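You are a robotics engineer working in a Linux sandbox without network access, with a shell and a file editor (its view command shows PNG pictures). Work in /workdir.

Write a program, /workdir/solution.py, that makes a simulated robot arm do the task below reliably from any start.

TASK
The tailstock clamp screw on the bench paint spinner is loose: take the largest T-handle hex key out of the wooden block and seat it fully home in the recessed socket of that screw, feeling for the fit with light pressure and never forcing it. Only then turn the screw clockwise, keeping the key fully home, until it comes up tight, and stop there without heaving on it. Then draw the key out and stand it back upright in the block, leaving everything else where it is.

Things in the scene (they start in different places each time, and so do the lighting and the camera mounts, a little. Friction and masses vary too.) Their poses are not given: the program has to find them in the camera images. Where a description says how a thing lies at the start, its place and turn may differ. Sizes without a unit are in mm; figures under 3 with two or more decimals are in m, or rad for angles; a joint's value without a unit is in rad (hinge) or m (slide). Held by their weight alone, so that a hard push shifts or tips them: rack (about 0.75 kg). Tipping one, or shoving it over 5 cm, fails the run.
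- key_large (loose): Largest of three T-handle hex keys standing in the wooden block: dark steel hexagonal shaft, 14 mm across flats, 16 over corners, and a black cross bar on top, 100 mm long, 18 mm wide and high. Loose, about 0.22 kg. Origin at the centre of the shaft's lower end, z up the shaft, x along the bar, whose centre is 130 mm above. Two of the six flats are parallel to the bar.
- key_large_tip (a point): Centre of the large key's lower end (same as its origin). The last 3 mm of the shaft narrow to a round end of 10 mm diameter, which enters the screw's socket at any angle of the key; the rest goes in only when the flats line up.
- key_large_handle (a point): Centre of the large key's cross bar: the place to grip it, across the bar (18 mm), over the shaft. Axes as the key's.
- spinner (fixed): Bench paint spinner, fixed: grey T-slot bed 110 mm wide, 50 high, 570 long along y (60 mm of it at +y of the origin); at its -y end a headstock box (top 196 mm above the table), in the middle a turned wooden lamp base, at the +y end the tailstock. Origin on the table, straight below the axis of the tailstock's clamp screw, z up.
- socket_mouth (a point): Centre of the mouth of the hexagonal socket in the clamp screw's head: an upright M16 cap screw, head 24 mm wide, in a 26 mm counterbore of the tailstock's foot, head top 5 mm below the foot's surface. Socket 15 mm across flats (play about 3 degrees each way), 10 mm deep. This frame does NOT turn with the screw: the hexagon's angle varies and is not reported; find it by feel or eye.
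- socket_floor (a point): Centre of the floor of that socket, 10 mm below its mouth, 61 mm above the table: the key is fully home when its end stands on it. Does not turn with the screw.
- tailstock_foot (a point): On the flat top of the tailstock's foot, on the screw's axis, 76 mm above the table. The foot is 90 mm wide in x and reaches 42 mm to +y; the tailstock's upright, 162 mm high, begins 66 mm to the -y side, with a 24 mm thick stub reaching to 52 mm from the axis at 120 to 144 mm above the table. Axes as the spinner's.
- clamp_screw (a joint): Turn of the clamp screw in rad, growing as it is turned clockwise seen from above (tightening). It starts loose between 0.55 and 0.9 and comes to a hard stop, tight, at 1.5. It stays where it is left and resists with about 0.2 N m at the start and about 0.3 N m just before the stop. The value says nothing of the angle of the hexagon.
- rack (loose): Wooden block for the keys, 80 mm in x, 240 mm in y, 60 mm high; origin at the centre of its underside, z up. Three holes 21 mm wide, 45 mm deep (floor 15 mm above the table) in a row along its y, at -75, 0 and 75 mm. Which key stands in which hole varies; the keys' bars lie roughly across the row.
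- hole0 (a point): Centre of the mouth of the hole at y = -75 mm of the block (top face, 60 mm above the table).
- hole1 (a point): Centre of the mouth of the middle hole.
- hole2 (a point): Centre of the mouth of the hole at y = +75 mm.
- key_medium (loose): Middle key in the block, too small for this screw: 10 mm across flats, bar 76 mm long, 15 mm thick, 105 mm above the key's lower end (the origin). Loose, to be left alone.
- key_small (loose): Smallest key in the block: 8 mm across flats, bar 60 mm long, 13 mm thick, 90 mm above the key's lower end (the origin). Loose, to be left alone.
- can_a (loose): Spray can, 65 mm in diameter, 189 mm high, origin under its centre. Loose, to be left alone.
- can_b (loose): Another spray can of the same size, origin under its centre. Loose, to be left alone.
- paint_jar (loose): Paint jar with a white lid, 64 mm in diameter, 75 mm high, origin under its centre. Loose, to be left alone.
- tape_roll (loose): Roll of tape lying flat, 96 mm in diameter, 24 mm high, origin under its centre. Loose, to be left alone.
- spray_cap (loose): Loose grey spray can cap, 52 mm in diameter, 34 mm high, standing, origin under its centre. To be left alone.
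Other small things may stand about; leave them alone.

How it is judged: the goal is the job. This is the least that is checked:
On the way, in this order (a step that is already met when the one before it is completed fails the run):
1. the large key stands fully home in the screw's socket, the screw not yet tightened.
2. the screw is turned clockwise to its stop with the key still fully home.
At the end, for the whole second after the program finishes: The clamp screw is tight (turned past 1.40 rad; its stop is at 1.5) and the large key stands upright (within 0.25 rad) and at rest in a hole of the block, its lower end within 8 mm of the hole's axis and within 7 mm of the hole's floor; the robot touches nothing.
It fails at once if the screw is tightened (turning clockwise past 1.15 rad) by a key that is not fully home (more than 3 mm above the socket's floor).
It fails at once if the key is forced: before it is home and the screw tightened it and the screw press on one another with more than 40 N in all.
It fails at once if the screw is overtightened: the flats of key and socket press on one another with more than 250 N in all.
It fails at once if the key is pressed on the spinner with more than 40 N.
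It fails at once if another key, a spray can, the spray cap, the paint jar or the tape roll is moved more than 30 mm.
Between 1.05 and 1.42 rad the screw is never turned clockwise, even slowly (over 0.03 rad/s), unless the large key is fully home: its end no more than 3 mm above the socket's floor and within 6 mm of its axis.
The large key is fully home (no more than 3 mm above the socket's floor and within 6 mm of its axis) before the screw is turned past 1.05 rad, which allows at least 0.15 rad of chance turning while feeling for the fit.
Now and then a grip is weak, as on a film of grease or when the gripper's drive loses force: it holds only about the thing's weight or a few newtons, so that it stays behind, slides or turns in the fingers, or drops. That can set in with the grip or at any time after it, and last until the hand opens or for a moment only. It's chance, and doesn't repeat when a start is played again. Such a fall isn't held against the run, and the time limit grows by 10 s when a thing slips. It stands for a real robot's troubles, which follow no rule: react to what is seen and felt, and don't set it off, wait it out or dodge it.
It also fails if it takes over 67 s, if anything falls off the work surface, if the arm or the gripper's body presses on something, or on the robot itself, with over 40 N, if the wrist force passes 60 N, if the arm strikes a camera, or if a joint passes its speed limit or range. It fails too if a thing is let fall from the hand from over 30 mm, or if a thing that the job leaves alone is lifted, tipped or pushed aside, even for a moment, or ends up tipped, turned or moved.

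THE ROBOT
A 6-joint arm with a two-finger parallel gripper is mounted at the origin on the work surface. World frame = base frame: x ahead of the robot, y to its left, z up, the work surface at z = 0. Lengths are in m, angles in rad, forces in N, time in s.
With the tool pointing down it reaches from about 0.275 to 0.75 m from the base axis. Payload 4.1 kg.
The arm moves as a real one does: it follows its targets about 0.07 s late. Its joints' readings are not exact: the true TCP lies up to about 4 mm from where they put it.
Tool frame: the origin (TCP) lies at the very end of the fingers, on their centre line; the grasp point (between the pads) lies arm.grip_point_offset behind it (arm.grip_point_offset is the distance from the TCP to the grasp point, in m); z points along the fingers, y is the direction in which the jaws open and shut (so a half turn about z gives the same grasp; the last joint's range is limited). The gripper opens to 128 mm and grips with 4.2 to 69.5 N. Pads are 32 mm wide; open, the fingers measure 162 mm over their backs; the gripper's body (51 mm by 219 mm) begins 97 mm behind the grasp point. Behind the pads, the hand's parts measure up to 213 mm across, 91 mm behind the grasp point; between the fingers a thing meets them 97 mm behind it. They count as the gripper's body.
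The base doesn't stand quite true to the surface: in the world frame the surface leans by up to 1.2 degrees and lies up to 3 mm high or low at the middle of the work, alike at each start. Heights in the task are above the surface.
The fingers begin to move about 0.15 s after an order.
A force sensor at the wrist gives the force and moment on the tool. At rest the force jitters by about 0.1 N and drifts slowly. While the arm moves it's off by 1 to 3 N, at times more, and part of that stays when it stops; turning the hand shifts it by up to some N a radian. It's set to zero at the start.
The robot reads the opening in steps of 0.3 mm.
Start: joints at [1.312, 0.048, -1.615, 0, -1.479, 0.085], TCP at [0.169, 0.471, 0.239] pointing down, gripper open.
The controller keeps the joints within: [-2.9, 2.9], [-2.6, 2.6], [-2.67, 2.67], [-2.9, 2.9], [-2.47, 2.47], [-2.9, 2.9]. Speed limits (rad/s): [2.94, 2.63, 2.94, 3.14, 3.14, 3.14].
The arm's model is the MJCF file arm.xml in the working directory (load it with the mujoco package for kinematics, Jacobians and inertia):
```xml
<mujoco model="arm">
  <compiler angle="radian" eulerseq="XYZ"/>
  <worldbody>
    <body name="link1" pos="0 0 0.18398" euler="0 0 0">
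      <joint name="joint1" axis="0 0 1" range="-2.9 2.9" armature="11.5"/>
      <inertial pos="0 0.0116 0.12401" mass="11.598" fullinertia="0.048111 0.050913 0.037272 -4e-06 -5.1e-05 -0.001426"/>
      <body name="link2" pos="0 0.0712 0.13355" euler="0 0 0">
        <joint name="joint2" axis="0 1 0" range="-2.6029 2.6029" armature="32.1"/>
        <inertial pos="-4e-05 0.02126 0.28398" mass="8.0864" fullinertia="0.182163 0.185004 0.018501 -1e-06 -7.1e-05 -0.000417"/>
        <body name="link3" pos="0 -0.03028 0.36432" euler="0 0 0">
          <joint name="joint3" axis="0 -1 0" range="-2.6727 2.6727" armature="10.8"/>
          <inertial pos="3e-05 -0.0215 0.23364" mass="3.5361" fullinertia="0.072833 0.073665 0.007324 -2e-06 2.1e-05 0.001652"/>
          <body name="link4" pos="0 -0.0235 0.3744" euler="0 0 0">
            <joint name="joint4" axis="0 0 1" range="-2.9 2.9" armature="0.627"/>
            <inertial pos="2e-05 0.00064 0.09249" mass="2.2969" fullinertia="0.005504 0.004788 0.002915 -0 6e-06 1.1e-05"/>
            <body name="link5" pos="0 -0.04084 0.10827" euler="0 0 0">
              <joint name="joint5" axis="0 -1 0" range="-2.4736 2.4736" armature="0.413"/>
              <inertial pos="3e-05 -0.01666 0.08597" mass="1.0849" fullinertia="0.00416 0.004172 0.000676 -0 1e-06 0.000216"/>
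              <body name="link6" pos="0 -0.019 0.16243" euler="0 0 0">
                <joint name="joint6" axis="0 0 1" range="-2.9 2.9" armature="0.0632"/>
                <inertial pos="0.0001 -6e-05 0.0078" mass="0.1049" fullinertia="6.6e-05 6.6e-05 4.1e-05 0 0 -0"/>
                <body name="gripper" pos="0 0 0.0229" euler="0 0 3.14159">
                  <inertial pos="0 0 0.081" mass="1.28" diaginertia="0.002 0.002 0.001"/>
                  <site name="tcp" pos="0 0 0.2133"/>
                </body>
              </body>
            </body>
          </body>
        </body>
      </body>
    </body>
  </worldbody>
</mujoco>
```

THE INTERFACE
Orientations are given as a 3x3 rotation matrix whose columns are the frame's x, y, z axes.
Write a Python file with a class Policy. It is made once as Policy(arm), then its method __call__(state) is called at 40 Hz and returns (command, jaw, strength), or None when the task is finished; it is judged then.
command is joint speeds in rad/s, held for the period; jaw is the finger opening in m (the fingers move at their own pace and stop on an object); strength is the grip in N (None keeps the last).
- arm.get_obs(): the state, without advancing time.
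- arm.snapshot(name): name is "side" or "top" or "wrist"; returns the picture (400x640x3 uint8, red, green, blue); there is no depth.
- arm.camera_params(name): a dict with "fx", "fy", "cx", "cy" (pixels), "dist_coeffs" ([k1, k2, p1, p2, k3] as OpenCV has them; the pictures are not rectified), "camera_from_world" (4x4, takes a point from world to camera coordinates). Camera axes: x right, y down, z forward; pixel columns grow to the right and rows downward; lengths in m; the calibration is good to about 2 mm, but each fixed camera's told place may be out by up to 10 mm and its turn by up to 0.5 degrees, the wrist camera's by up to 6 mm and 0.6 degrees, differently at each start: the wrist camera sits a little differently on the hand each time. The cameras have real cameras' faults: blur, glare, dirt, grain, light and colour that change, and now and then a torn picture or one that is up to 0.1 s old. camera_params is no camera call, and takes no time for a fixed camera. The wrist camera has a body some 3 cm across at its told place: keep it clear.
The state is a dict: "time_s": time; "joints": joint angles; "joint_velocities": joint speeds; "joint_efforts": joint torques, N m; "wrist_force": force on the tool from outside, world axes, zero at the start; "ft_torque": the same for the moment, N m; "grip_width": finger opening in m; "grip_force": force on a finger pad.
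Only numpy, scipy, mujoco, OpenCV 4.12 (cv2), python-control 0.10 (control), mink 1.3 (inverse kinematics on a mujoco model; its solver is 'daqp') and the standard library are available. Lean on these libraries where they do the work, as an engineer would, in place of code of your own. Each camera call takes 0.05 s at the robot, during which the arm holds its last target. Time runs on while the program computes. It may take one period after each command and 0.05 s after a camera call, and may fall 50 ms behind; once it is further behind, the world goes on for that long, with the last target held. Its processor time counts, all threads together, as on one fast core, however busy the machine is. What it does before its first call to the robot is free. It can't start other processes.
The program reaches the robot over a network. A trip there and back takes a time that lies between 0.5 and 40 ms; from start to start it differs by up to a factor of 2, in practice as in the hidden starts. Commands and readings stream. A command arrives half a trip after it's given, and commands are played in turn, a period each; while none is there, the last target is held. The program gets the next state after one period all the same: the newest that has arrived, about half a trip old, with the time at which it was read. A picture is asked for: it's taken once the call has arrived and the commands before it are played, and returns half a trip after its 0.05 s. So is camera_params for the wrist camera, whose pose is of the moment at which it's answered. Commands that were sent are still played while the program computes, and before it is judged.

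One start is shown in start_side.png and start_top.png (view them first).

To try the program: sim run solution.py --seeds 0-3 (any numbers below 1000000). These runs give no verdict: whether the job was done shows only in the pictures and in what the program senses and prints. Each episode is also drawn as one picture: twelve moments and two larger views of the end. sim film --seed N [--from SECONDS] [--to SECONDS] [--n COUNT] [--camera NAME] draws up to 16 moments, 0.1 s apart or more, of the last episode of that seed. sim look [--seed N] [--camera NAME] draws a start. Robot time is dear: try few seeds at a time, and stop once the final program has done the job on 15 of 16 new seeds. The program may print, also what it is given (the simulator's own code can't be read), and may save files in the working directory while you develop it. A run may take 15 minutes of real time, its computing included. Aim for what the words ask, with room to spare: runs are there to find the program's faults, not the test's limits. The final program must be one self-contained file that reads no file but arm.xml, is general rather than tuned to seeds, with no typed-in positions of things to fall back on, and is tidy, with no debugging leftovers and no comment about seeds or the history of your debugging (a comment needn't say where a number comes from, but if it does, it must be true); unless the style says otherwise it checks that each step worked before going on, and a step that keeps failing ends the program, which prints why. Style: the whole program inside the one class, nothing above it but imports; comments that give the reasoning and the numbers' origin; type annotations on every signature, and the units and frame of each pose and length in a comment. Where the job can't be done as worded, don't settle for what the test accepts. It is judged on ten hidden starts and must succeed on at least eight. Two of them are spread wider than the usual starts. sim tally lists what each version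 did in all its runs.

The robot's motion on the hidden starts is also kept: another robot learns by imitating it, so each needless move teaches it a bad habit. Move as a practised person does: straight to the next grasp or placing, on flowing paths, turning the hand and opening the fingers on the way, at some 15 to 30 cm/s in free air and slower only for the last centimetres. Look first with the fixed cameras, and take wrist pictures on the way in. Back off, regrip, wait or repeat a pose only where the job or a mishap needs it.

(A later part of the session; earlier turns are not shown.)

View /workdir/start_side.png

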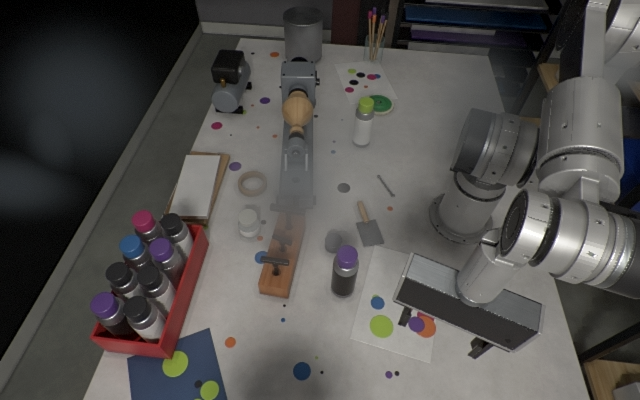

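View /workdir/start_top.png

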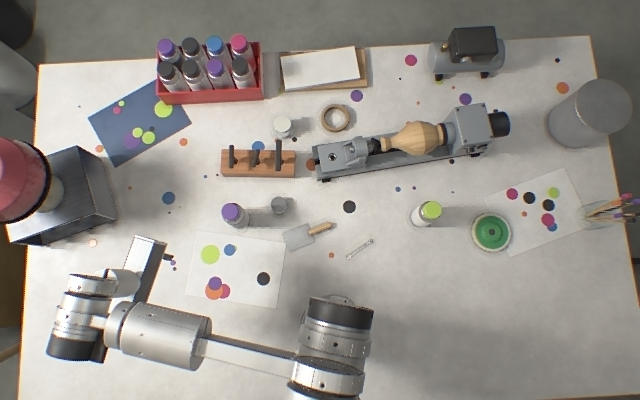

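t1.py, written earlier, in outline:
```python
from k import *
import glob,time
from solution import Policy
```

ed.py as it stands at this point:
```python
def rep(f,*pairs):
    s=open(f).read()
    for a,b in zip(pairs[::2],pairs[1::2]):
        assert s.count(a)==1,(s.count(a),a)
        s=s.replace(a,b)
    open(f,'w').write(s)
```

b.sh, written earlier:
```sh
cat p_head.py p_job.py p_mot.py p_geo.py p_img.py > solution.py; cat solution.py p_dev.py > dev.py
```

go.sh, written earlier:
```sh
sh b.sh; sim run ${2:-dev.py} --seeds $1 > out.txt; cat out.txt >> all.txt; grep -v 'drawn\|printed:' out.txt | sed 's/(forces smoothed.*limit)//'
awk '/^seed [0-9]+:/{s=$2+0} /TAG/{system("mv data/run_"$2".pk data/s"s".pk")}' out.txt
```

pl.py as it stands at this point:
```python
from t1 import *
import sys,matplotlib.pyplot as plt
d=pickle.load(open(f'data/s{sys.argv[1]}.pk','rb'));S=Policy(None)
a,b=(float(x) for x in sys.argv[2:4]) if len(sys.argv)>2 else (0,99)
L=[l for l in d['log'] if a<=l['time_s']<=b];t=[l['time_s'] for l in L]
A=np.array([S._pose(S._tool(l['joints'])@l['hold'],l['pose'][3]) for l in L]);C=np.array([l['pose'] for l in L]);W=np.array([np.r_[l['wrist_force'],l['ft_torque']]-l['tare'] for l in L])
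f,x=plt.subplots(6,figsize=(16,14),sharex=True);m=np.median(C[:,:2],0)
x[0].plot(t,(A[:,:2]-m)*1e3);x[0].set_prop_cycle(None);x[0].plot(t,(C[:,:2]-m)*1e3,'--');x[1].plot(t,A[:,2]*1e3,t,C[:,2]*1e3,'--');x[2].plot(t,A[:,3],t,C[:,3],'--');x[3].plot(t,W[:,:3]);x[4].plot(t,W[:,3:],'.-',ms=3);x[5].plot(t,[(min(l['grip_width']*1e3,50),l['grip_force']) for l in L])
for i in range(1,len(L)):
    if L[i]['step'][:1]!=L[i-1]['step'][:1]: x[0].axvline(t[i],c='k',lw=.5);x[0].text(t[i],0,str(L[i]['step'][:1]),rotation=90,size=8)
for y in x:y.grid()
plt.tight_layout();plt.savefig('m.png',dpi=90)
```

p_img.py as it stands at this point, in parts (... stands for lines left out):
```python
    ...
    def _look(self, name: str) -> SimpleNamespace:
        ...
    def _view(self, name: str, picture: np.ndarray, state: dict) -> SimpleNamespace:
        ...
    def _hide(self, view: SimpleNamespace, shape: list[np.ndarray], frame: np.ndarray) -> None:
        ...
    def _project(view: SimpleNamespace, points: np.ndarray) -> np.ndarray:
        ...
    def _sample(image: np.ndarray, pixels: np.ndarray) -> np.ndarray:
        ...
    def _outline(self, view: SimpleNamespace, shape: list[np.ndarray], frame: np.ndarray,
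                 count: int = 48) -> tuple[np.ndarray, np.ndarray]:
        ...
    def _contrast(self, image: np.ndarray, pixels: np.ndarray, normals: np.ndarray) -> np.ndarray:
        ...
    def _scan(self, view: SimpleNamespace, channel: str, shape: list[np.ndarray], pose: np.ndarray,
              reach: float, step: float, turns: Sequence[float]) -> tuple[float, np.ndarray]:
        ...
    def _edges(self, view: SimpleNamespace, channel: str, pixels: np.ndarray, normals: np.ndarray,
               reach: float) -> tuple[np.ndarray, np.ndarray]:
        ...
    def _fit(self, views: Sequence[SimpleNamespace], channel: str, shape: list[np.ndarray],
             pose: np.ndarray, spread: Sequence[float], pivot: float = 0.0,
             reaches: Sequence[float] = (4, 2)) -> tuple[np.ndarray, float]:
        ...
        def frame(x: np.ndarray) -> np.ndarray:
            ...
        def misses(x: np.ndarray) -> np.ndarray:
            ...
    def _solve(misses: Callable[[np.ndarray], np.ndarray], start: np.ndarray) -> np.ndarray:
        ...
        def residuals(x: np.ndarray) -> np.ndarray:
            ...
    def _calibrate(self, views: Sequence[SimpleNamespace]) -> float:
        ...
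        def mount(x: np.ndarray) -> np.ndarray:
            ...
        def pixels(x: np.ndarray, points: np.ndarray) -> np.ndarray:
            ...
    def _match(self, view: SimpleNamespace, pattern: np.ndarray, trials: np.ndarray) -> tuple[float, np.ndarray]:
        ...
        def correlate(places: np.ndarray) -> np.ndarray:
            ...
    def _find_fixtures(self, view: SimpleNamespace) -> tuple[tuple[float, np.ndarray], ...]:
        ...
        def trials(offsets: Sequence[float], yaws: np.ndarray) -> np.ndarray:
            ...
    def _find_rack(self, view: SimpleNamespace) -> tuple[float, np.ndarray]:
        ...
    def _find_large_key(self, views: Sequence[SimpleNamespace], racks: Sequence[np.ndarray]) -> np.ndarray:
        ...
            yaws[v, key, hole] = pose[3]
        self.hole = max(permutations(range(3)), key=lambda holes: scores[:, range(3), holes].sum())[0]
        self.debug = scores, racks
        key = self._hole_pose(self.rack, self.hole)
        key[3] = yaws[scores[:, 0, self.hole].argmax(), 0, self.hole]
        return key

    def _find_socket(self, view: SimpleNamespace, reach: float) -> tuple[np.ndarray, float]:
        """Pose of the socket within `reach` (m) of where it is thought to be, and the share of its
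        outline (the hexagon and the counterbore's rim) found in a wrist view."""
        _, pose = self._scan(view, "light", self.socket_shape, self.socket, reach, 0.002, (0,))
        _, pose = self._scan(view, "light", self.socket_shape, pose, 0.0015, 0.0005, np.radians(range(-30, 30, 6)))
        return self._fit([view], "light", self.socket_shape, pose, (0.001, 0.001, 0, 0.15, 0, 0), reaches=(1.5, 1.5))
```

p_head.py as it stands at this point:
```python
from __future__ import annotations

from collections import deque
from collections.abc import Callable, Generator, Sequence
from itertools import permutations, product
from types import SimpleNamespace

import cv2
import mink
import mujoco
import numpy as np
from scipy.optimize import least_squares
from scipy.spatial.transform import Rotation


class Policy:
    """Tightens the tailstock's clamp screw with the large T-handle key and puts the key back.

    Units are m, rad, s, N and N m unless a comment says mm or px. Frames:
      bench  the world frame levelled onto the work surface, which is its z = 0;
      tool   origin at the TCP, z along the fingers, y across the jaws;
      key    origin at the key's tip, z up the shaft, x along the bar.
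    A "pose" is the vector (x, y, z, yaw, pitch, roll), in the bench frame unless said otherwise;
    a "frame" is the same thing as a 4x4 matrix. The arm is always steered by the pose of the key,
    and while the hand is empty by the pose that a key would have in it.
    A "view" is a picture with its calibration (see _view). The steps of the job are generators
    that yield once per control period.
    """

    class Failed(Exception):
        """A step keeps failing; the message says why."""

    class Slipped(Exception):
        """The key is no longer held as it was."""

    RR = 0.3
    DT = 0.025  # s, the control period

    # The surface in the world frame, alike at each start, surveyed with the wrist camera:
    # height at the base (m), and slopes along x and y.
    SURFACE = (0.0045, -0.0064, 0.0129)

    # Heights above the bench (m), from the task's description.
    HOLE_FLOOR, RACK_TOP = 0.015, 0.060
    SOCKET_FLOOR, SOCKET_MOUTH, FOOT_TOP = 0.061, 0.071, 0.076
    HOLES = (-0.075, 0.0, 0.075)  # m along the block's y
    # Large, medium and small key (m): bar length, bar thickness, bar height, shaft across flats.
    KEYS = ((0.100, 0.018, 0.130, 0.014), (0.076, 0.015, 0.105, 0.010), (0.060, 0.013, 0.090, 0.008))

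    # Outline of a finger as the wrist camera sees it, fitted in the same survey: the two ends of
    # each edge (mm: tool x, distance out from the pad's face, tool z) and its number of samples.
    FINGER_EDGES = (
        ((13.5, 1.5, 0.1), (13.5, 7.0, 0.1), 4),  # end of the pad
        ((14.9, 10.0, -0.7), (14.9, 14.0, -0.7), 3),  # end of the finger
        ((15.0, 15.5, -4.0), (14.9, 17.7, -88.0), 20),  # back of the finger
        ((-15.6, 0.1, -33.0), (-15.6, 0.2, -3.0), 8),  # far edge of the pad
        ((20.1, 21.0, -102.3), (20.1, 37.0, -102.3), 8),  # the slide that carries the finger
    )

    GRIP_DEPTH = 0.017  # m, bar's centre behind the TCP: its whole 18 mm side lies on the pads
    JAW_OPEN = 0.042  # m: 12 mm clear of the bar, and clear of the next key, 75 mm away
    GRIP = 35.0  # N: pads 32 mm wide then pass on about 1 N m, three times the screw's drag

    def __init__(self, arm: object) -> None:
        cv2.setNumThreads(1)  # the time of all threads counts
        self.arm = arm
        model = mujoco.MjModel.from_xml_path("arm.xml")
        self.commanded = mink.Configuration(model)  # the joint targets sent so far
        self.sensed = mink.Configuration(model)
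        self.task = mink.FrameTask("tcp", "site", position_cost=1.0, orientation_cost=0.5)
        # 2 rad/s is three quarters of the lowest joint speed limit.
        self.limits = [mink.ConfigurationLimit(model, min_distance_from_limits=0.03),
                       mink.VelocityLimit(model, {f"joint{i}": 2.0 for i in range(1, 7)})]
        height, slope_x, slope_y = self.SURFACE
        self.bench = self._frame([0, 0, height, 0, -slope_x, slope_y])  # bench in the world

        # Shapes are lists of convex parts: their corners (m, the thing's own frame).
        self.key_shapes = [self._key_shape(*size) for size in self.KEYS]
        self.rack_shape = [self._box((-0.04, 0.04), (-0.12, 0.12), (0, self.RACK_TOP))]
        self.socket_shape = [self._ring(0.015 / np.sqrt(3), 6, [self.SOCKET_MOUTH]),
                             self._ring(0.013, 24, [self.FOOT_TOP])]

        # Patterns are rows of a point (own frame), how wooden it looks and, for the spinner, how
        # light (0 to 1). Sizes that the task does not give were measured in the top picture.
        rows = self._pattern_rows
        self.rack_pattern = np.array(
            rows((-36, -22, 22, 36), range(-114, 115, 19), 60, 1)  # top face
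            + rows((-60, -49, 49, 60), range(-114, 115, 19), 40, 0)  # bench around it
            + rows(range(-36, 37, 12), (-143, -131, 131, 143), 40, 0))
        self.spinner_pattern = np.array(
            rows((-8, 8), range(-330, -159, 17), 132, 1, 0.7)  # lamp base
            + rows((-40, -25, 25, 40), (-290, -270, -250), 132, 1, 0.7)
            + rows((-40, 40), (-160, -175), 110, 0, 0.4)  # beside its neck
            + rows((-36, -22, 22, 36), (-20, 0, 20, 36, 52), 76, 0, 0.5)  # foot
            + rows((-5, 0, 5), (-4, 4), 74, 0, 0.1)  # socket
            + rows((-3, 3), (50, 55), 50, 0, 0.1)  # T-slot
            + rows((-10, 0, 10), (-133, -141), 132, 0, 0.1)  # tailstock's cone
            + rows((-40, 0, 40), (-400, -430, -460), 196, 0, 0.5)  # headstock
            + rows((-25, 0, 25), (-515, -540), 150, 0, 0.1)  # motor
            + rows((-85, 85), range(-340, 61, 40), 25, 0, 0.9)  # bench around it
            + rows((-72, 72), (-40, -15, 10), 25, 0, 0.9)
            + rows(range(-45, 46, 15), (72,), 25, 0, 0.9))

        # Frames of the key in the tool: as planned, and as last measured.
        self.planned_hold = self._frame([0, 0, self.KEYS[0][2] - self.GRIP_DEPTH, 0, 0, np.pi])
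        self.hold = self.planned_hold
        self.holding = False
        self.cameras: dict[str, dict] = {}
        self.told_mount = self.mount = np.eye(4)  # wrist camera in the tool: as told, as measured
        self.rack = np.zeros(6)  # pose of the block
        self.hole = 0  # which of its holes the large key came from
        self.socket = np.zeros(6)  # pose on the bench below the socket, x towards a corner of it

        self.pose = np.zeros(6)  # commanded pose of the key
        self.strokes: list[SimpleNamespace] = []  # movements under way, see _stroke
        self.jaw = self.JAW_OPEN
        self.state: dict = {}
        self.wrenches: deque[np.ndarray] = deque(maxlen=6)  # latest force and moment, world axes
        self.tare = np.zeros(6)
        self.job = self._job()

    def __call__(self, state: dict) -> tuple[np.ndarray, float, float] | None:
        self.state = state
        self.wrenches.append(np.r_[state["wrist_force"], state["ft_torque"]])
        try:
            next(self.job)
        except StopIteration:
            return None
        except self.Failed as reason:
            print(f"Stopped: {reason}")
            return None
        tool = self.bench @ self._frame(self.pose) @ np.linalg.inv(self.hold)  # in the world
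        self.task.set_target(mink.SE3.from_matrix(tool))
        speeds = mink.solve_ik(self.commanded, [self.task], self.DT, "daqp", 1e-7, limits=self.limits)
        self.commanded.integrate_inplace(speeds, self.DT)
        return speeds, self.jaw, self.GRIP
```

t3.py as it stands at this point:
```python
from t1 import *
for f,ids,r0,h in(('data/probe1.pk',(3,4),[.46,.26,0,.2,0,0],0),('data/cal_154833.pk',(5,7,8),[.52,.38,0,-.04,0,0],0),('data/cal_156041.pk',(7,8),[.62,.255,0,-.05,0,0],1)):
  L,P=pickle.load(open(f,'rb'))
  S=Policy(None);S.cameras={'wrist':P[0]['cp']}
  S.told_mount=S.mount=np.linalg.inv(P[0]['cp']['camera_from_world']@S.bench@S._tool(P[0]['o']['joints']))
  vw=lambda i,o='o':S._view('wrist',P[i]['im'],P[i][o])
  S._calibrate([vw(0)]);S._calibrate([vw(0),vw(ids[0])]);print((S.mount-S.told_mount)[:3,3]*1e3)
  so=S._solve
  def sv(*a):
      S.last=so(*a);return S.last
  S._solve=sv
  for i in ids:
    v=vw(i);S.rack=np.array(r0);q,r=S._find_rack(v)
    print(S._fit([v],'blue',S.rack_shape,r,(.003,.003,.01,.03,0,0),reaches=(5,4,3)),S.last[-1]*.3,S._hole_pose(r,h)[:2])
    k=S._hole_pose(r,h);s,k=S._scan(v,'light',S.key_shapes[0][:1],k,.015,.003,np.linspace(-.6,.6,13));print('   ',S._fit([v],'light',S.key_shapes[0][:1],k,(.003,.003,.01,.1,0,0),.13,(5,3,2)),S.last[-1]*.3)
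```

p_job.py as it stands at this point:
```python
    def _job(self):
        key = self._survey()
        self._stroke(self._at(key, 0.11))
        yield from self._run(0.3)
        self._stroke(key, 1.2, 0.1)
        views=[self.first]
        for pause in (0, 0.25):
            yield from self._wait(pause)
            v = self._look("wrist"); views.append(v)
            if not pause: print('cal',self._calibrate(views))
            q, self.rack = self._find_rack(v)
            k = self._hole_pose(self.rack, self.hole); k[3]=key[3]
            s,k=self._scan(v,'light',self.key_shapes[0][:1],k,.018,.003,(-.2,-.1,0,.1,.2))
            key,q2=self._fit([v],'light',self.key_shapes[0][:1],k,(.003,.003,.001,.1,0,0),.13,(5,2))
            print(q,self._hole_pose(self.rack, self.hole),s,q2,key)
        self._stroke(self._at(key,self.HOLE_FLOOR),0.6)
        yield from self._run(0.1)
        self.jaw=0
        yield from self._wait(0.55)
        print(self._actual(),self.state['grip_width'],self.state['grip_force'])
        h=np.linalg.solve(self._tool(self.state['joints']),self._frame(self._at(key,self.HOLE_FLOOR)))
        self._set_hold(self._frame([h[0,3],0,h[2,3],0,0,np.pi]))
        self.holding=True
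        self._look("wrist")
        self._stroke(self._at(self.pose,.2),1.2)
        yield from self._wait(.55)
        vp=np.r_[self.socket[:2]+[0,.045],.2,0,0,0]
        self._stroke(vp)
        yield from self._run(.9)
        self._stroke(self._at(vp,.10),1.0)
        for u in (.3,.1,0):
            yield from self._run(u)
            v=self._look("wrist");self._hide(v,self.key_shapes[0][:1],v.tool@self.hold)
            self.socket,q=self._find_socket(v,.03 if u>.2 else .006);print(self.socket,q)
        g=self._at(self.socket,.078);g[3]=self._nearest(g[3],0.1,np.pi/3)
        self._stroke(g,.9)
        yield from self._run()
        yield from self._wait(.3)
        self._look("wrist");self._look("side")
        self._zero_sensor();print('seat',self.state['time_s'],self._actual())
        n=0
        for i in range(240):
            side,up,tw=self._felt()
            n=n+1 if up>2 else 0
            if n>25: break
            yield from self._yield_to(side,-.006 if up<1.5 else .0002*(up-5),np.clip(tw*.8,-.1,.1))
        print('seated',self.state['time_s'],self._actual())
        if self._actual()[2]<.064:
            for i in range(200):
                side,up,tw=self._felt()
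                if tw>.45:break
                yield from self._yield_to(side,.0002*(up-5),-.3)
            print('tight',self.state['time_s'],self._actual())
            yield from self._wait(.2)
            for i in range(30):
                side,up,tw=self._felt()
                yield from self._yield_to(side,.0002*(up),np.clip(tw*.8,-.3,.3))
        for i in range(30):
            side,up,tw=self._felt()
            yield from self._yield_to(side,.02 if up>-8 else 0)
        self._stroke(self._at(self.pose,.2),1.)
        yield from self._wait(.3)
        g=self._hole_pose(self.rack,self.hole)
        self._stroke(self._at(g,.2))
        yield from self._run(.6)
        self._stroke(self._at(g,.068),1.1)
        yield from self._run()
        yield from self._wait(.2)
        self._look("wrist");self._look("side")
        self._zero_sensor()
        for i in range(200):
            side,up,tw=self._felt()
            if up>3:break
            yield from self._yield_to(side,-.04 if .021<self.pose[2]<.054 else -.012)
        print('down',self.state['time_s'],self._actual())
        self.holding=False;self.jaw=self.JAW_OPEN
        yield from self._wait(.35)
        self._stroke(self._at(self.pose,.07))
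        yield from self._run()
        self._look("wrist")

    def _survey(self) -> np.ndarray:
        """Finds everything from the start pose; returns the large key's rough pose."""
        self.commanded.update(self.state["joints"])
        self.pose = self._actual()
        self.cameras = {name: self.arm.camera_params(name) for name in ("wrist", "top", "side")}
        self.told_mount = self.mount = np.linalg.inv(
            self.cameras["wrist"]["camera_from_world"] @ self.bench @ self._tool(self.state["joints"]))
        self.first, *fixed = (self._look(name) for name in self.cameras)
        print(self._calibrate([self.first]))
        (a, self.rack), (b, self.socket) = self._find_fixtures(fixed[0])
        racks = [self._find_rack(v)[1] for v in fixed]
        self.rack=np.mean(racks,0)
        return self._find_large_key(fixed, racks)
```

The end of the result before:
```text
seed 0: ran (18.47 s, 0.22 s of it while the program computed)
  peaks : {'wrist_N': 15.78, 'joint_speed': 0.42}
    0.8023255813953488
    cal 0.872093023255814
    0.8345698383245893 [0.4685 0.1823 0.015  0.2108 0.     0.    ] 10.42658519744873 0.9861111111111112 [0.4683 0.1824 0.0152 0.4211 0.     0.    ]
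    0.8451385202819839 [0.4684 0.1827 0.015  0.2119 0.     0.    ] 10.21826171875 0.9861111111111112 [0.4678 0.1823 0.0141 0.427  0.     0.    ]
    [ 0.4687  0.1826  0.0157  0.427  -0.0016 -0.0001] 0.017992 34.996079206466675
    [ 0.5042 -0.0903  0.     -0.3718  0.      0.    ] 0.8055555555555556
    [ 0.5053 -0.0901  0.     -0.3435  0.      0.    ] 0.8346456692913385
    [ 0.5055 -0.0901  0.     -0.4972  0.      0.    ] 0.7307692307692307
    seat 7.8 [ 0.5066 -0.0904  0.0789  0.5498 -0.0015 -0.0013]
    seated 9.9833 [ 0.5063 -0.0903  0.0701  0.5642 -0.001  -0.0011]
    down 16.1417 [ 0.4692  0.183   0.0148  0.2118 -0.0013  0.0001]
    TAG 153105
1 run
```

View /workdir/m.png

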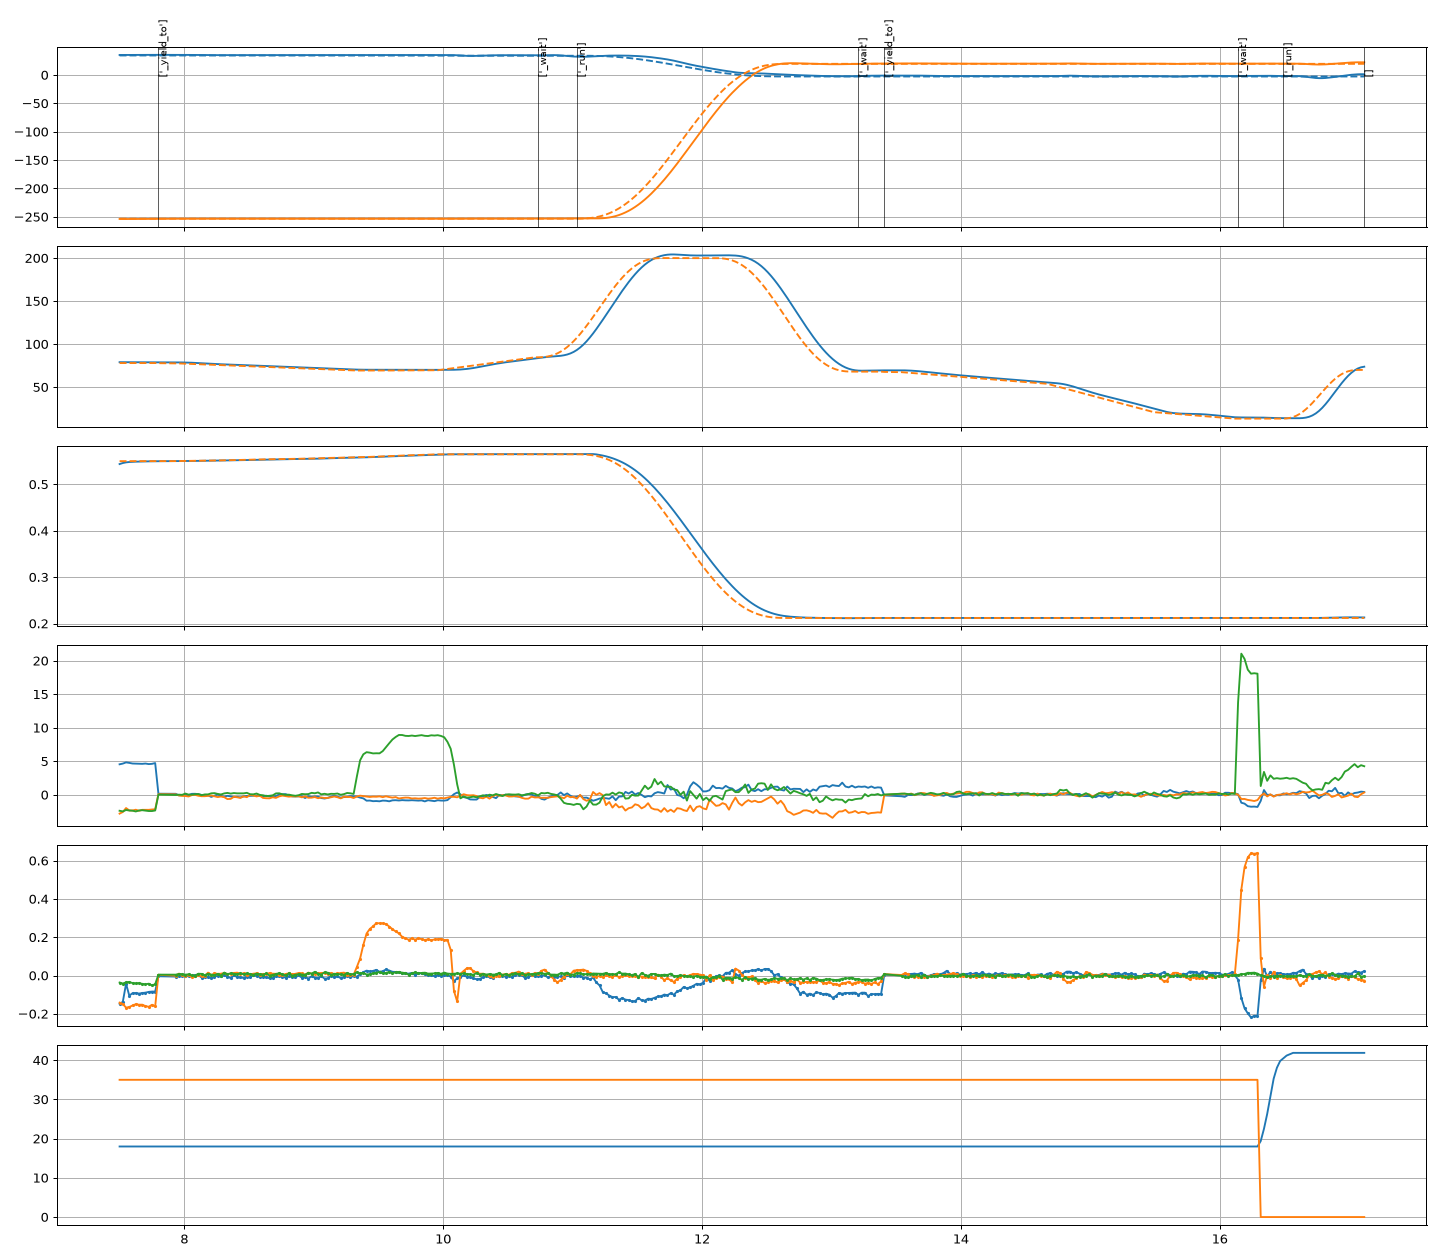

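```bash
cd /workdir; python pl.py 0 7.3 10.3; cat > pv.py <<'E'
from t1 import *
import sys
d=pickle.load(open(f'data/s{sys.argv[1]}.pk','rb'));S=Policy(None);S.cameras=d['cams'];S.mount=d['mount'];V=[]
a,b=(float(x) for x in sys.argv[2:4]) if len(sys.argv)>2 else (1,99)
for p in d['pics']:
    if not a<=p['o0']['time_s']<=b: continue
    v=S._view(p['n'],p['im'],p['o0']);im=cv2.resize(p['im'],None,fx=2,fy=2)
    if p['holding']: draw(S,im,v,S.key_shapes[0],S._pose(v.tool@p['hold'],0),2,(0,255,0))
    im=im[200:700,400:900].copy() if len(sys.argv)<5 else cv2.resize(im,(640,400))
    cv2.putText(im,str(p['o0']['time_s']),(5,20),0,.7,(255,0,0),2);V.append(im)
n=4 if len(sys.argv)<5 else 3
V+=[V[0]*0]*(-len(V)%n);cv2.imwrite('m2.png',np.vstack([np.hstack(V[i:i+n]) for i in range(0,len(V),n)])[...,::-1])
E
python pv.py 0
```

View /workdir/m.png

View /workdir/m2.png

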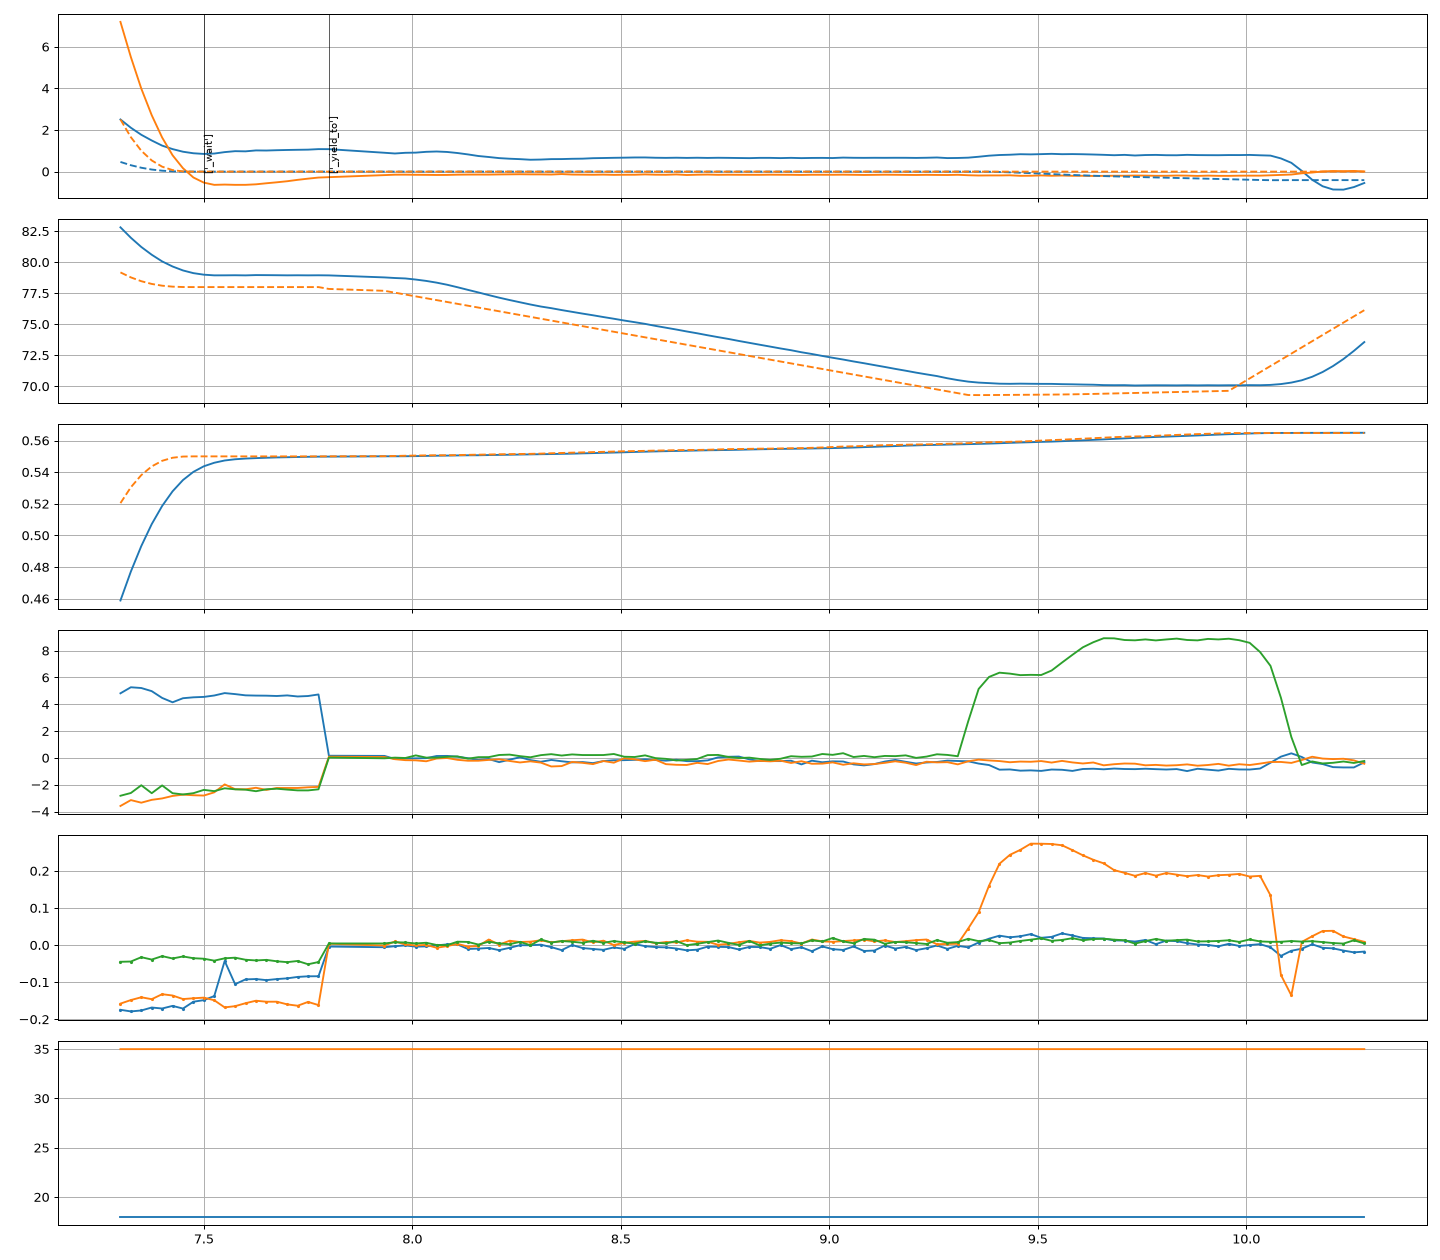

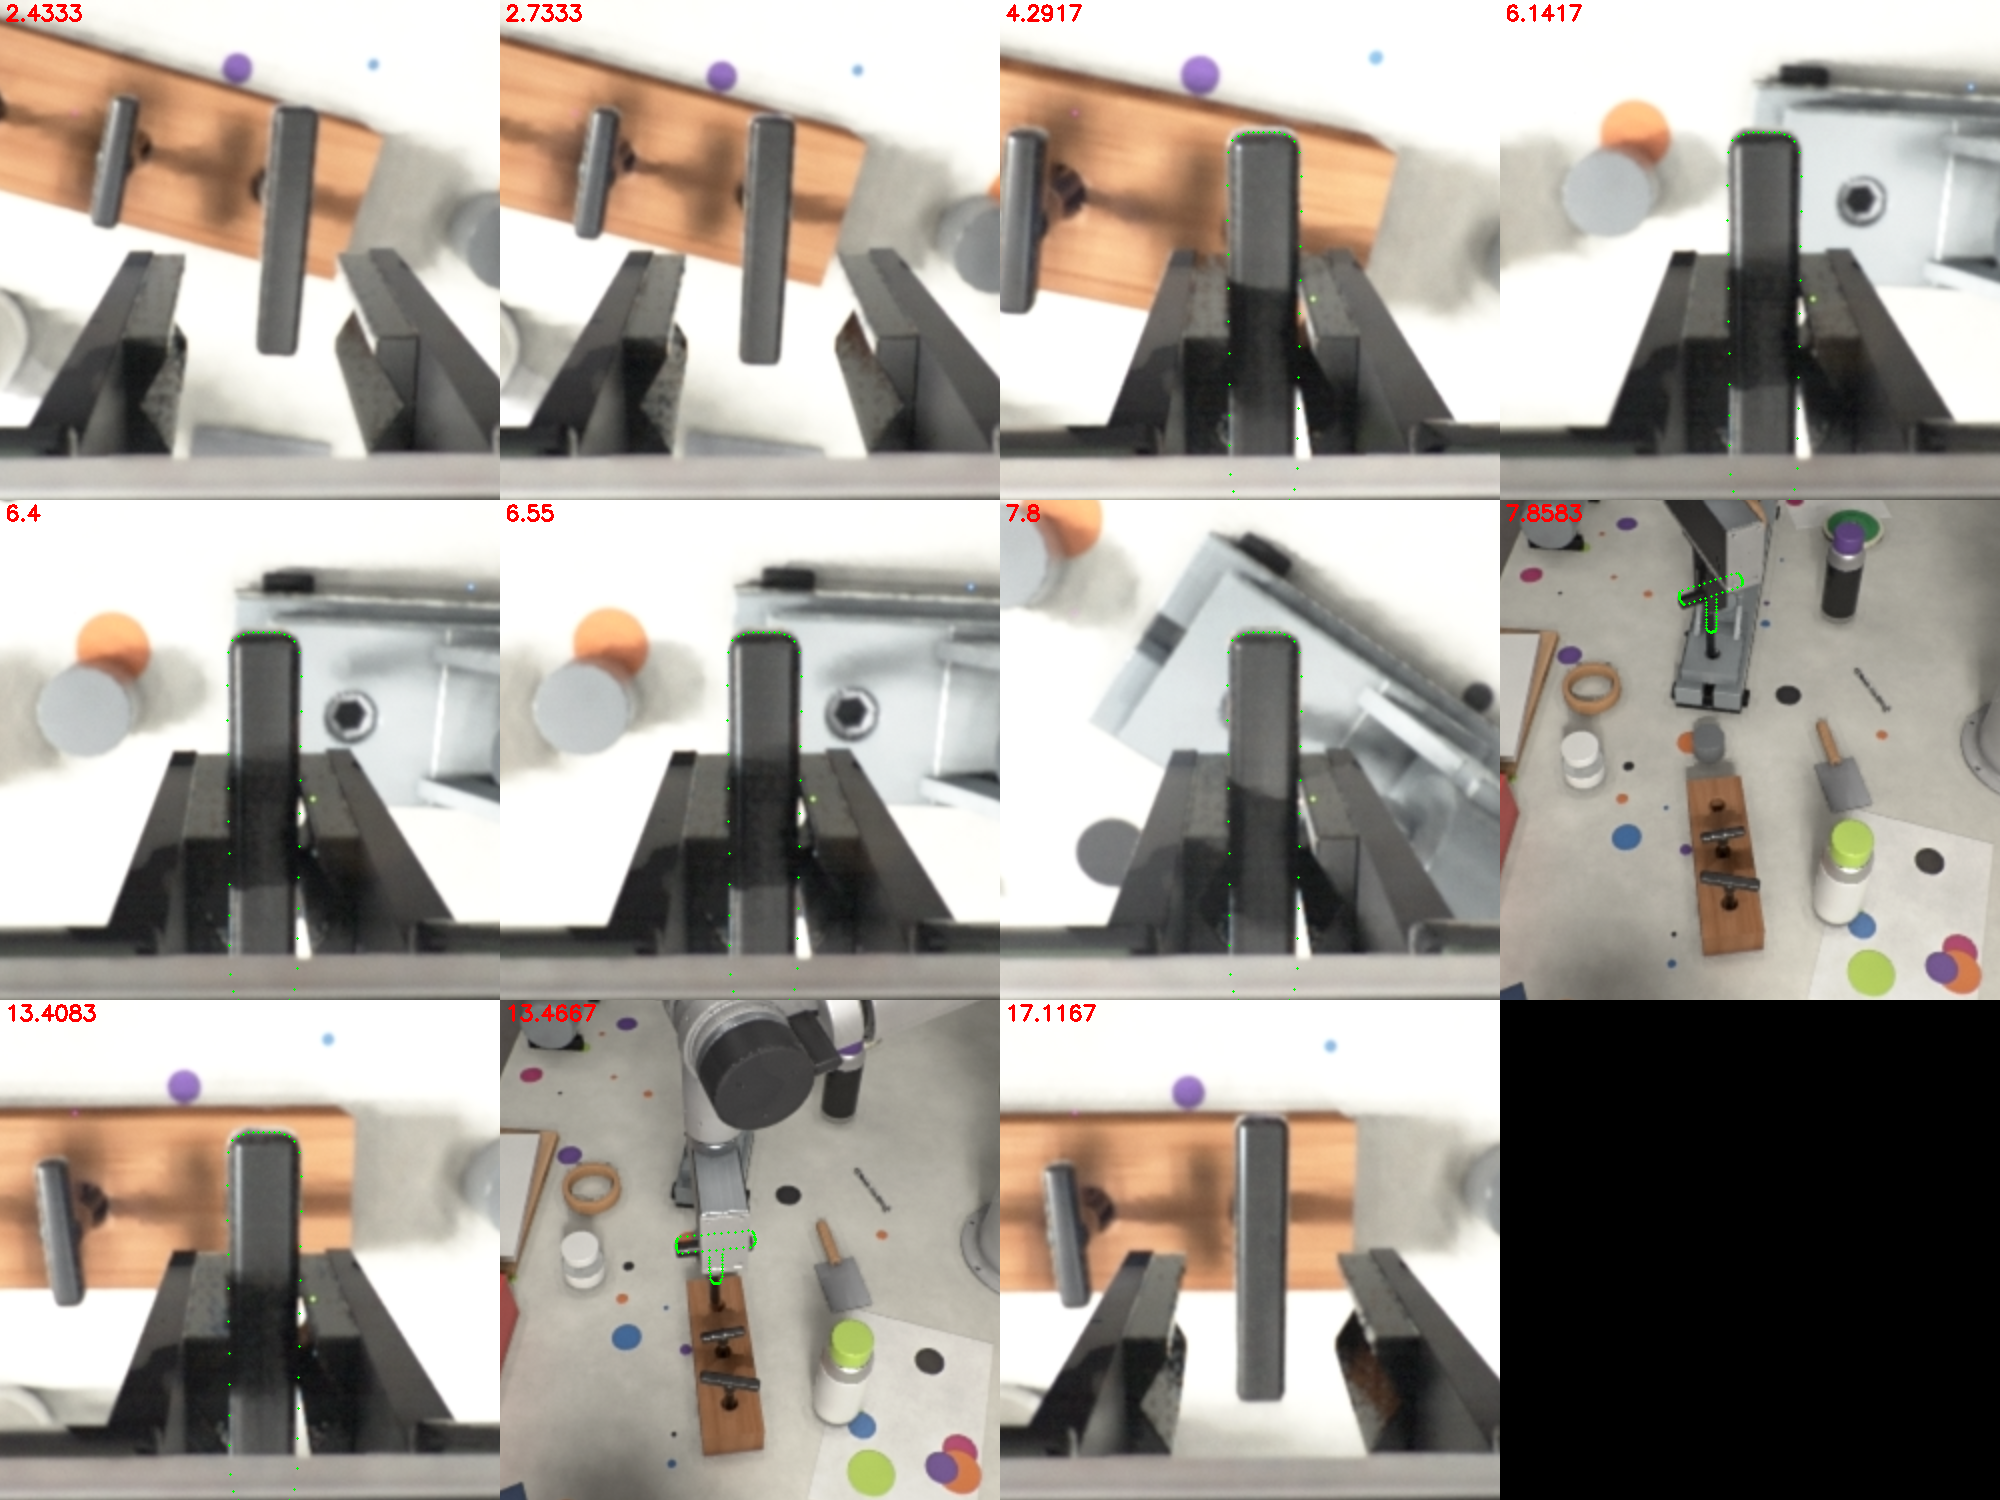

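```bash
cd /workdir; python - <<'E'
from ed import rep
s=open('p_img.py').read()
a=s.index("    def _find_socket")
s=s[:a]+'''    def _find_socket(self, view: SimpleNamespace, reach: float) -> tuple[np.ndarray, float]:
        """Pose of the socket within `reach` (m) of where it is thought to be, and the share of its
        outline (the hexagon and the counterbore's rim) found in a wrist view."""
        _, pose = self._scan(view, "green", self.socket_shape, self.socket, reach, 0.002, (0,))
        pose, found = self._fit([view], "green", self.socket_shape, pose, (0.002, 0.002, 0, 0, 0, 0), reaches=(2, 1.5))
        self.rim = pose
        # The hexagon is only 15 px wide, too small to get its angle from edges. So its shading is
        # fitted: a dark blurred hexagon in a head whose shine varies slowly round the circle.
        radius, angle = (a.ravel() for a in np.meshgrid(np.arange(4.5, 10.3, 0.7), np.arange(48) * np.pi / 24))
        flat = radius[:, None] * np.c_[np.cos(angle), np.sin(angle)]  # mm from the axis, bench axes
        pixels = self._project(view, np.c_[pose[:2] + flat / 1000, np.full(len(flat), self.SOCKET_MOUTH)])
        shade = np.sqrt(self._sample(view.green, pixels))
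        waves = np.column_stack([f(k * angle) for k in range(4) for f in (np.cos, np.sin)])

        def misfit(x: np.ndarray) -> np.ndarray:  # centre (mm), angle (rad), half the flats and blur (mm)
            sides = x[2] + np.pi / 6 + np.arange(6) * np.pi / 3
            inside = ndtr((x[3] - (flat - x[:2]) @ [np.cos(sides), np.sin(sides)]) / x[4]).prod(1)
            terms = np.c_[inside, (1 - inside)[:, None] * waves, (radius[:, None] > 9) * (radius[:, None] - 9) * waves[:, :4]]
            return terms @ np.linalg.solve(terms.T @ terms + 1e-6 * np.eye(13), terms.T @ shade) - shade

        start = min((np.array([0, 0, a, 7.5, 1.0]) for a in np.radians(range(0, 60, 15))),
                    key=lambda x: np.linalg.norm(misfit(x)))
        best = least_squares(misfit, start, max_nfev=8, ftol=1e-3).x
        self.hexfit = best, np.std(misfit(best)) / np.std(shade)
        return np.r_[pose[:2] + best[:2] / 1000, 0, self._nearest(best[2], pose[3], np.pi / 3), 0, 0], found
'''
open('p_img.py','w').write(s)
rep('p_head.py','import Rotation\n','import Rotation\nfrom scipy.special import ndtr\n',"self._ring(0.015 / np.sqrt(3), 6, [self.SOCKET_MOUTH])","self._ring(0.0078, 24, [self.SOCKET_MOUTH])")
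E
sh b.sh; export OMP_NUM_THREADS=1; cat > t4.py <<'E'
from t1 import *
d=pickle.load(open('data/s0.pk','rb'));S=Policy(None);S.cameras=d['cams'];S.mount=d['mount']
L,P=pickle.load(open('data/probe1.pk','rb'))
for p in [p for p in d['pics'] if 6<p['o0']['time_s']<7]+[P[i] for i in (7,8,9,12)]:
    v=S._view('wrist',p['im'],p['o0']);S.socket=np.array([.512,-.0895,0,0,0,0]);t=time.process_time();print(S._find_socket(v,.03),S.hexfit,time.process_time()-t)
E
python t4.py
cp p_job.py p_job0.py; python - <<'E'
from ed import rep
s=open('p_job.py').read()
a=s.index("        if self._actual()[2]<.064:");b=s.index("    def _survey")
s=s[:a]+'''        c=self.socket[:2].copy()
        for i in range(400):
            side,up,tw=self._felt();t=i/40
            tgt=c+min(.0008*t,.005)*np.array([np.cos(3*t),np.sin(3*t)])*min(1,(10-t)/2)
            self.pose[:2]+=.3*(tgt-self.pose[:2])
            yield from self._yield_to(0*side,np.clip(.0005*(up-4),-.004,.01))
        print('sweep',self.state['time_s'])
        for i in range(160):
            side,up,tw=self._felt()
            yield from self._yield_to(side,-.005 if up<1.5 else .0005*(up-4),np.clip((tw-.06)*2.5,-.15,.15))
        print('seated',self.state['time_s'],self._actual())
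'''+s[a:s.index("        self._stroke(self._at(self.pose,.2),1.)")]+"\n"+s[b:]
s=s.replace("g[3]=self._nearest(g[3],0.1,np.pi/3)","g[3]=self._nearest(g[3],0.1,np.pi/3)+.25")
open('p_job.py','w').write(s)
E
sh go.sh 0; python pl.py 0 8.5 40
```

View /workdir/m.png

```text
(array([ 0.5045, -0.0901,  0.    , -0.4259,  0.    ,  0.    ]), np.float64(0.8125)) (array([0.2173, 0.0557, 0.6213, 6.5966, 1.3692]), np.float64(0.09699465133983617)) 0.01703561600000003
(array([ 0.5047, -0.0901,  0.    , -0.4267,  0.    ,  0.    ]), np.float64(0.8188976377952756)) (array([-0.6057,  0.0301,  0.6205,  6.6995,  1.2946]), np.float64(0.1101963548012718)) 0.015622136000000009
(array([ 0.5047, -0.0902,  0.    , -0.4062,  0.    ,  0.    ]), np.float64(0.8307692307692308)) (array([-0.683 , -0.0663,  0.641 ,  6.6925,  1.2633]), np.float64(0.11948075442842036)) 0.016227466999999995
(array([ 0.5045, -0.0899,  0.    , -0.3984,  0.    ,  0.    ]), np.float64(1.0)) (array([0.0292, 0.1578, 0.6488, 6.7743, 1.1462]), np.float64(0.10035875254240861)) 0.017220997000000016
(array([ 0.5047, -0.0902,  0.    , -0.3734,  0.    ,  0.    ]), np.float64(0.9027777777777778)) (array([0.1407, 0.0331, 0.6738, 6.6882, 1.2543]), np.float64(0.09774125802631853)) 0.01620765599999996
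(array([ 0.5049, -0.0901,  0.    , -0.4025,  0.    ,  0.    ]), np.float64(0.9097222222222222)) (array([0.1241, 0.0896, 0.6447, 6.6918, 1.236 ]), np.float64(0.09173326001698509)) 0.016484025999999985
(array([ 0.5049, -0.0901,  0.    , -0.4014,  0.    ,  0.    ]), np.float64(0.9236111111111112)) (array([-0.0888,  0.2555,  0.6458,  7.0115,  1.142 ]), np.float64(0.1432892305265675)) 0.016161996000000012
seed 0: ran (29.8 s, 0.21 s of it while the program computed)
  peaks : {'wrist_N': 5.18, 'joint_speed': 0.25}
    0.8023255813953488
    cal 0.8662790697674418
    0.8348692551094141 [0.4683 0.1823 0.015  0.2099 0.     0.    ] 10.421286582946777 0.9722222222222222 [0.4683 0.1824 0.0153 0.4192 0.     0.    ]
    0.846068337658701 [0.4684 0.1826 0.015  0.2117 0.     0.    ] 10.243535041809082 0.9861111111111112 [0.4678 0.1822 0.0141 0.4264 0.     0.    ]
    [ 0.4686  0.1826  0.0157  0.4264 -0.0016 -0.    ] 0.017992 34.995635747909546
    [ 0.5045 -0.0901  0.     -0.3912  0.      0.    ] 0.8472222222222222
    [ 0.5047 -0.0901  0.     -0.4169  0.      0.    ] 0.8740157480314961
    [ 0.5047 -0.0902  0.     -0.3922  0.      0.    ] 0.875968992248062
    seat 7.7917 [ 0.5052 -0.0903  0.0783 -0.1421 -0.0006 -0.0002]
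    seated 9.975 [ 0.5054 -0.0904  0.0699 -0.1347 -0.0013 -0.0002]
    sweep 19.975
    seated 23.975 [ 0.5051 -0.091   0.0589 -0.5081 -0.0011  0.0003]
    tight 26.8 [ 0.5051 -0.091   0.0589 -1.3352 -0.0004  0.0009]
    TAG 153105
1 run
```

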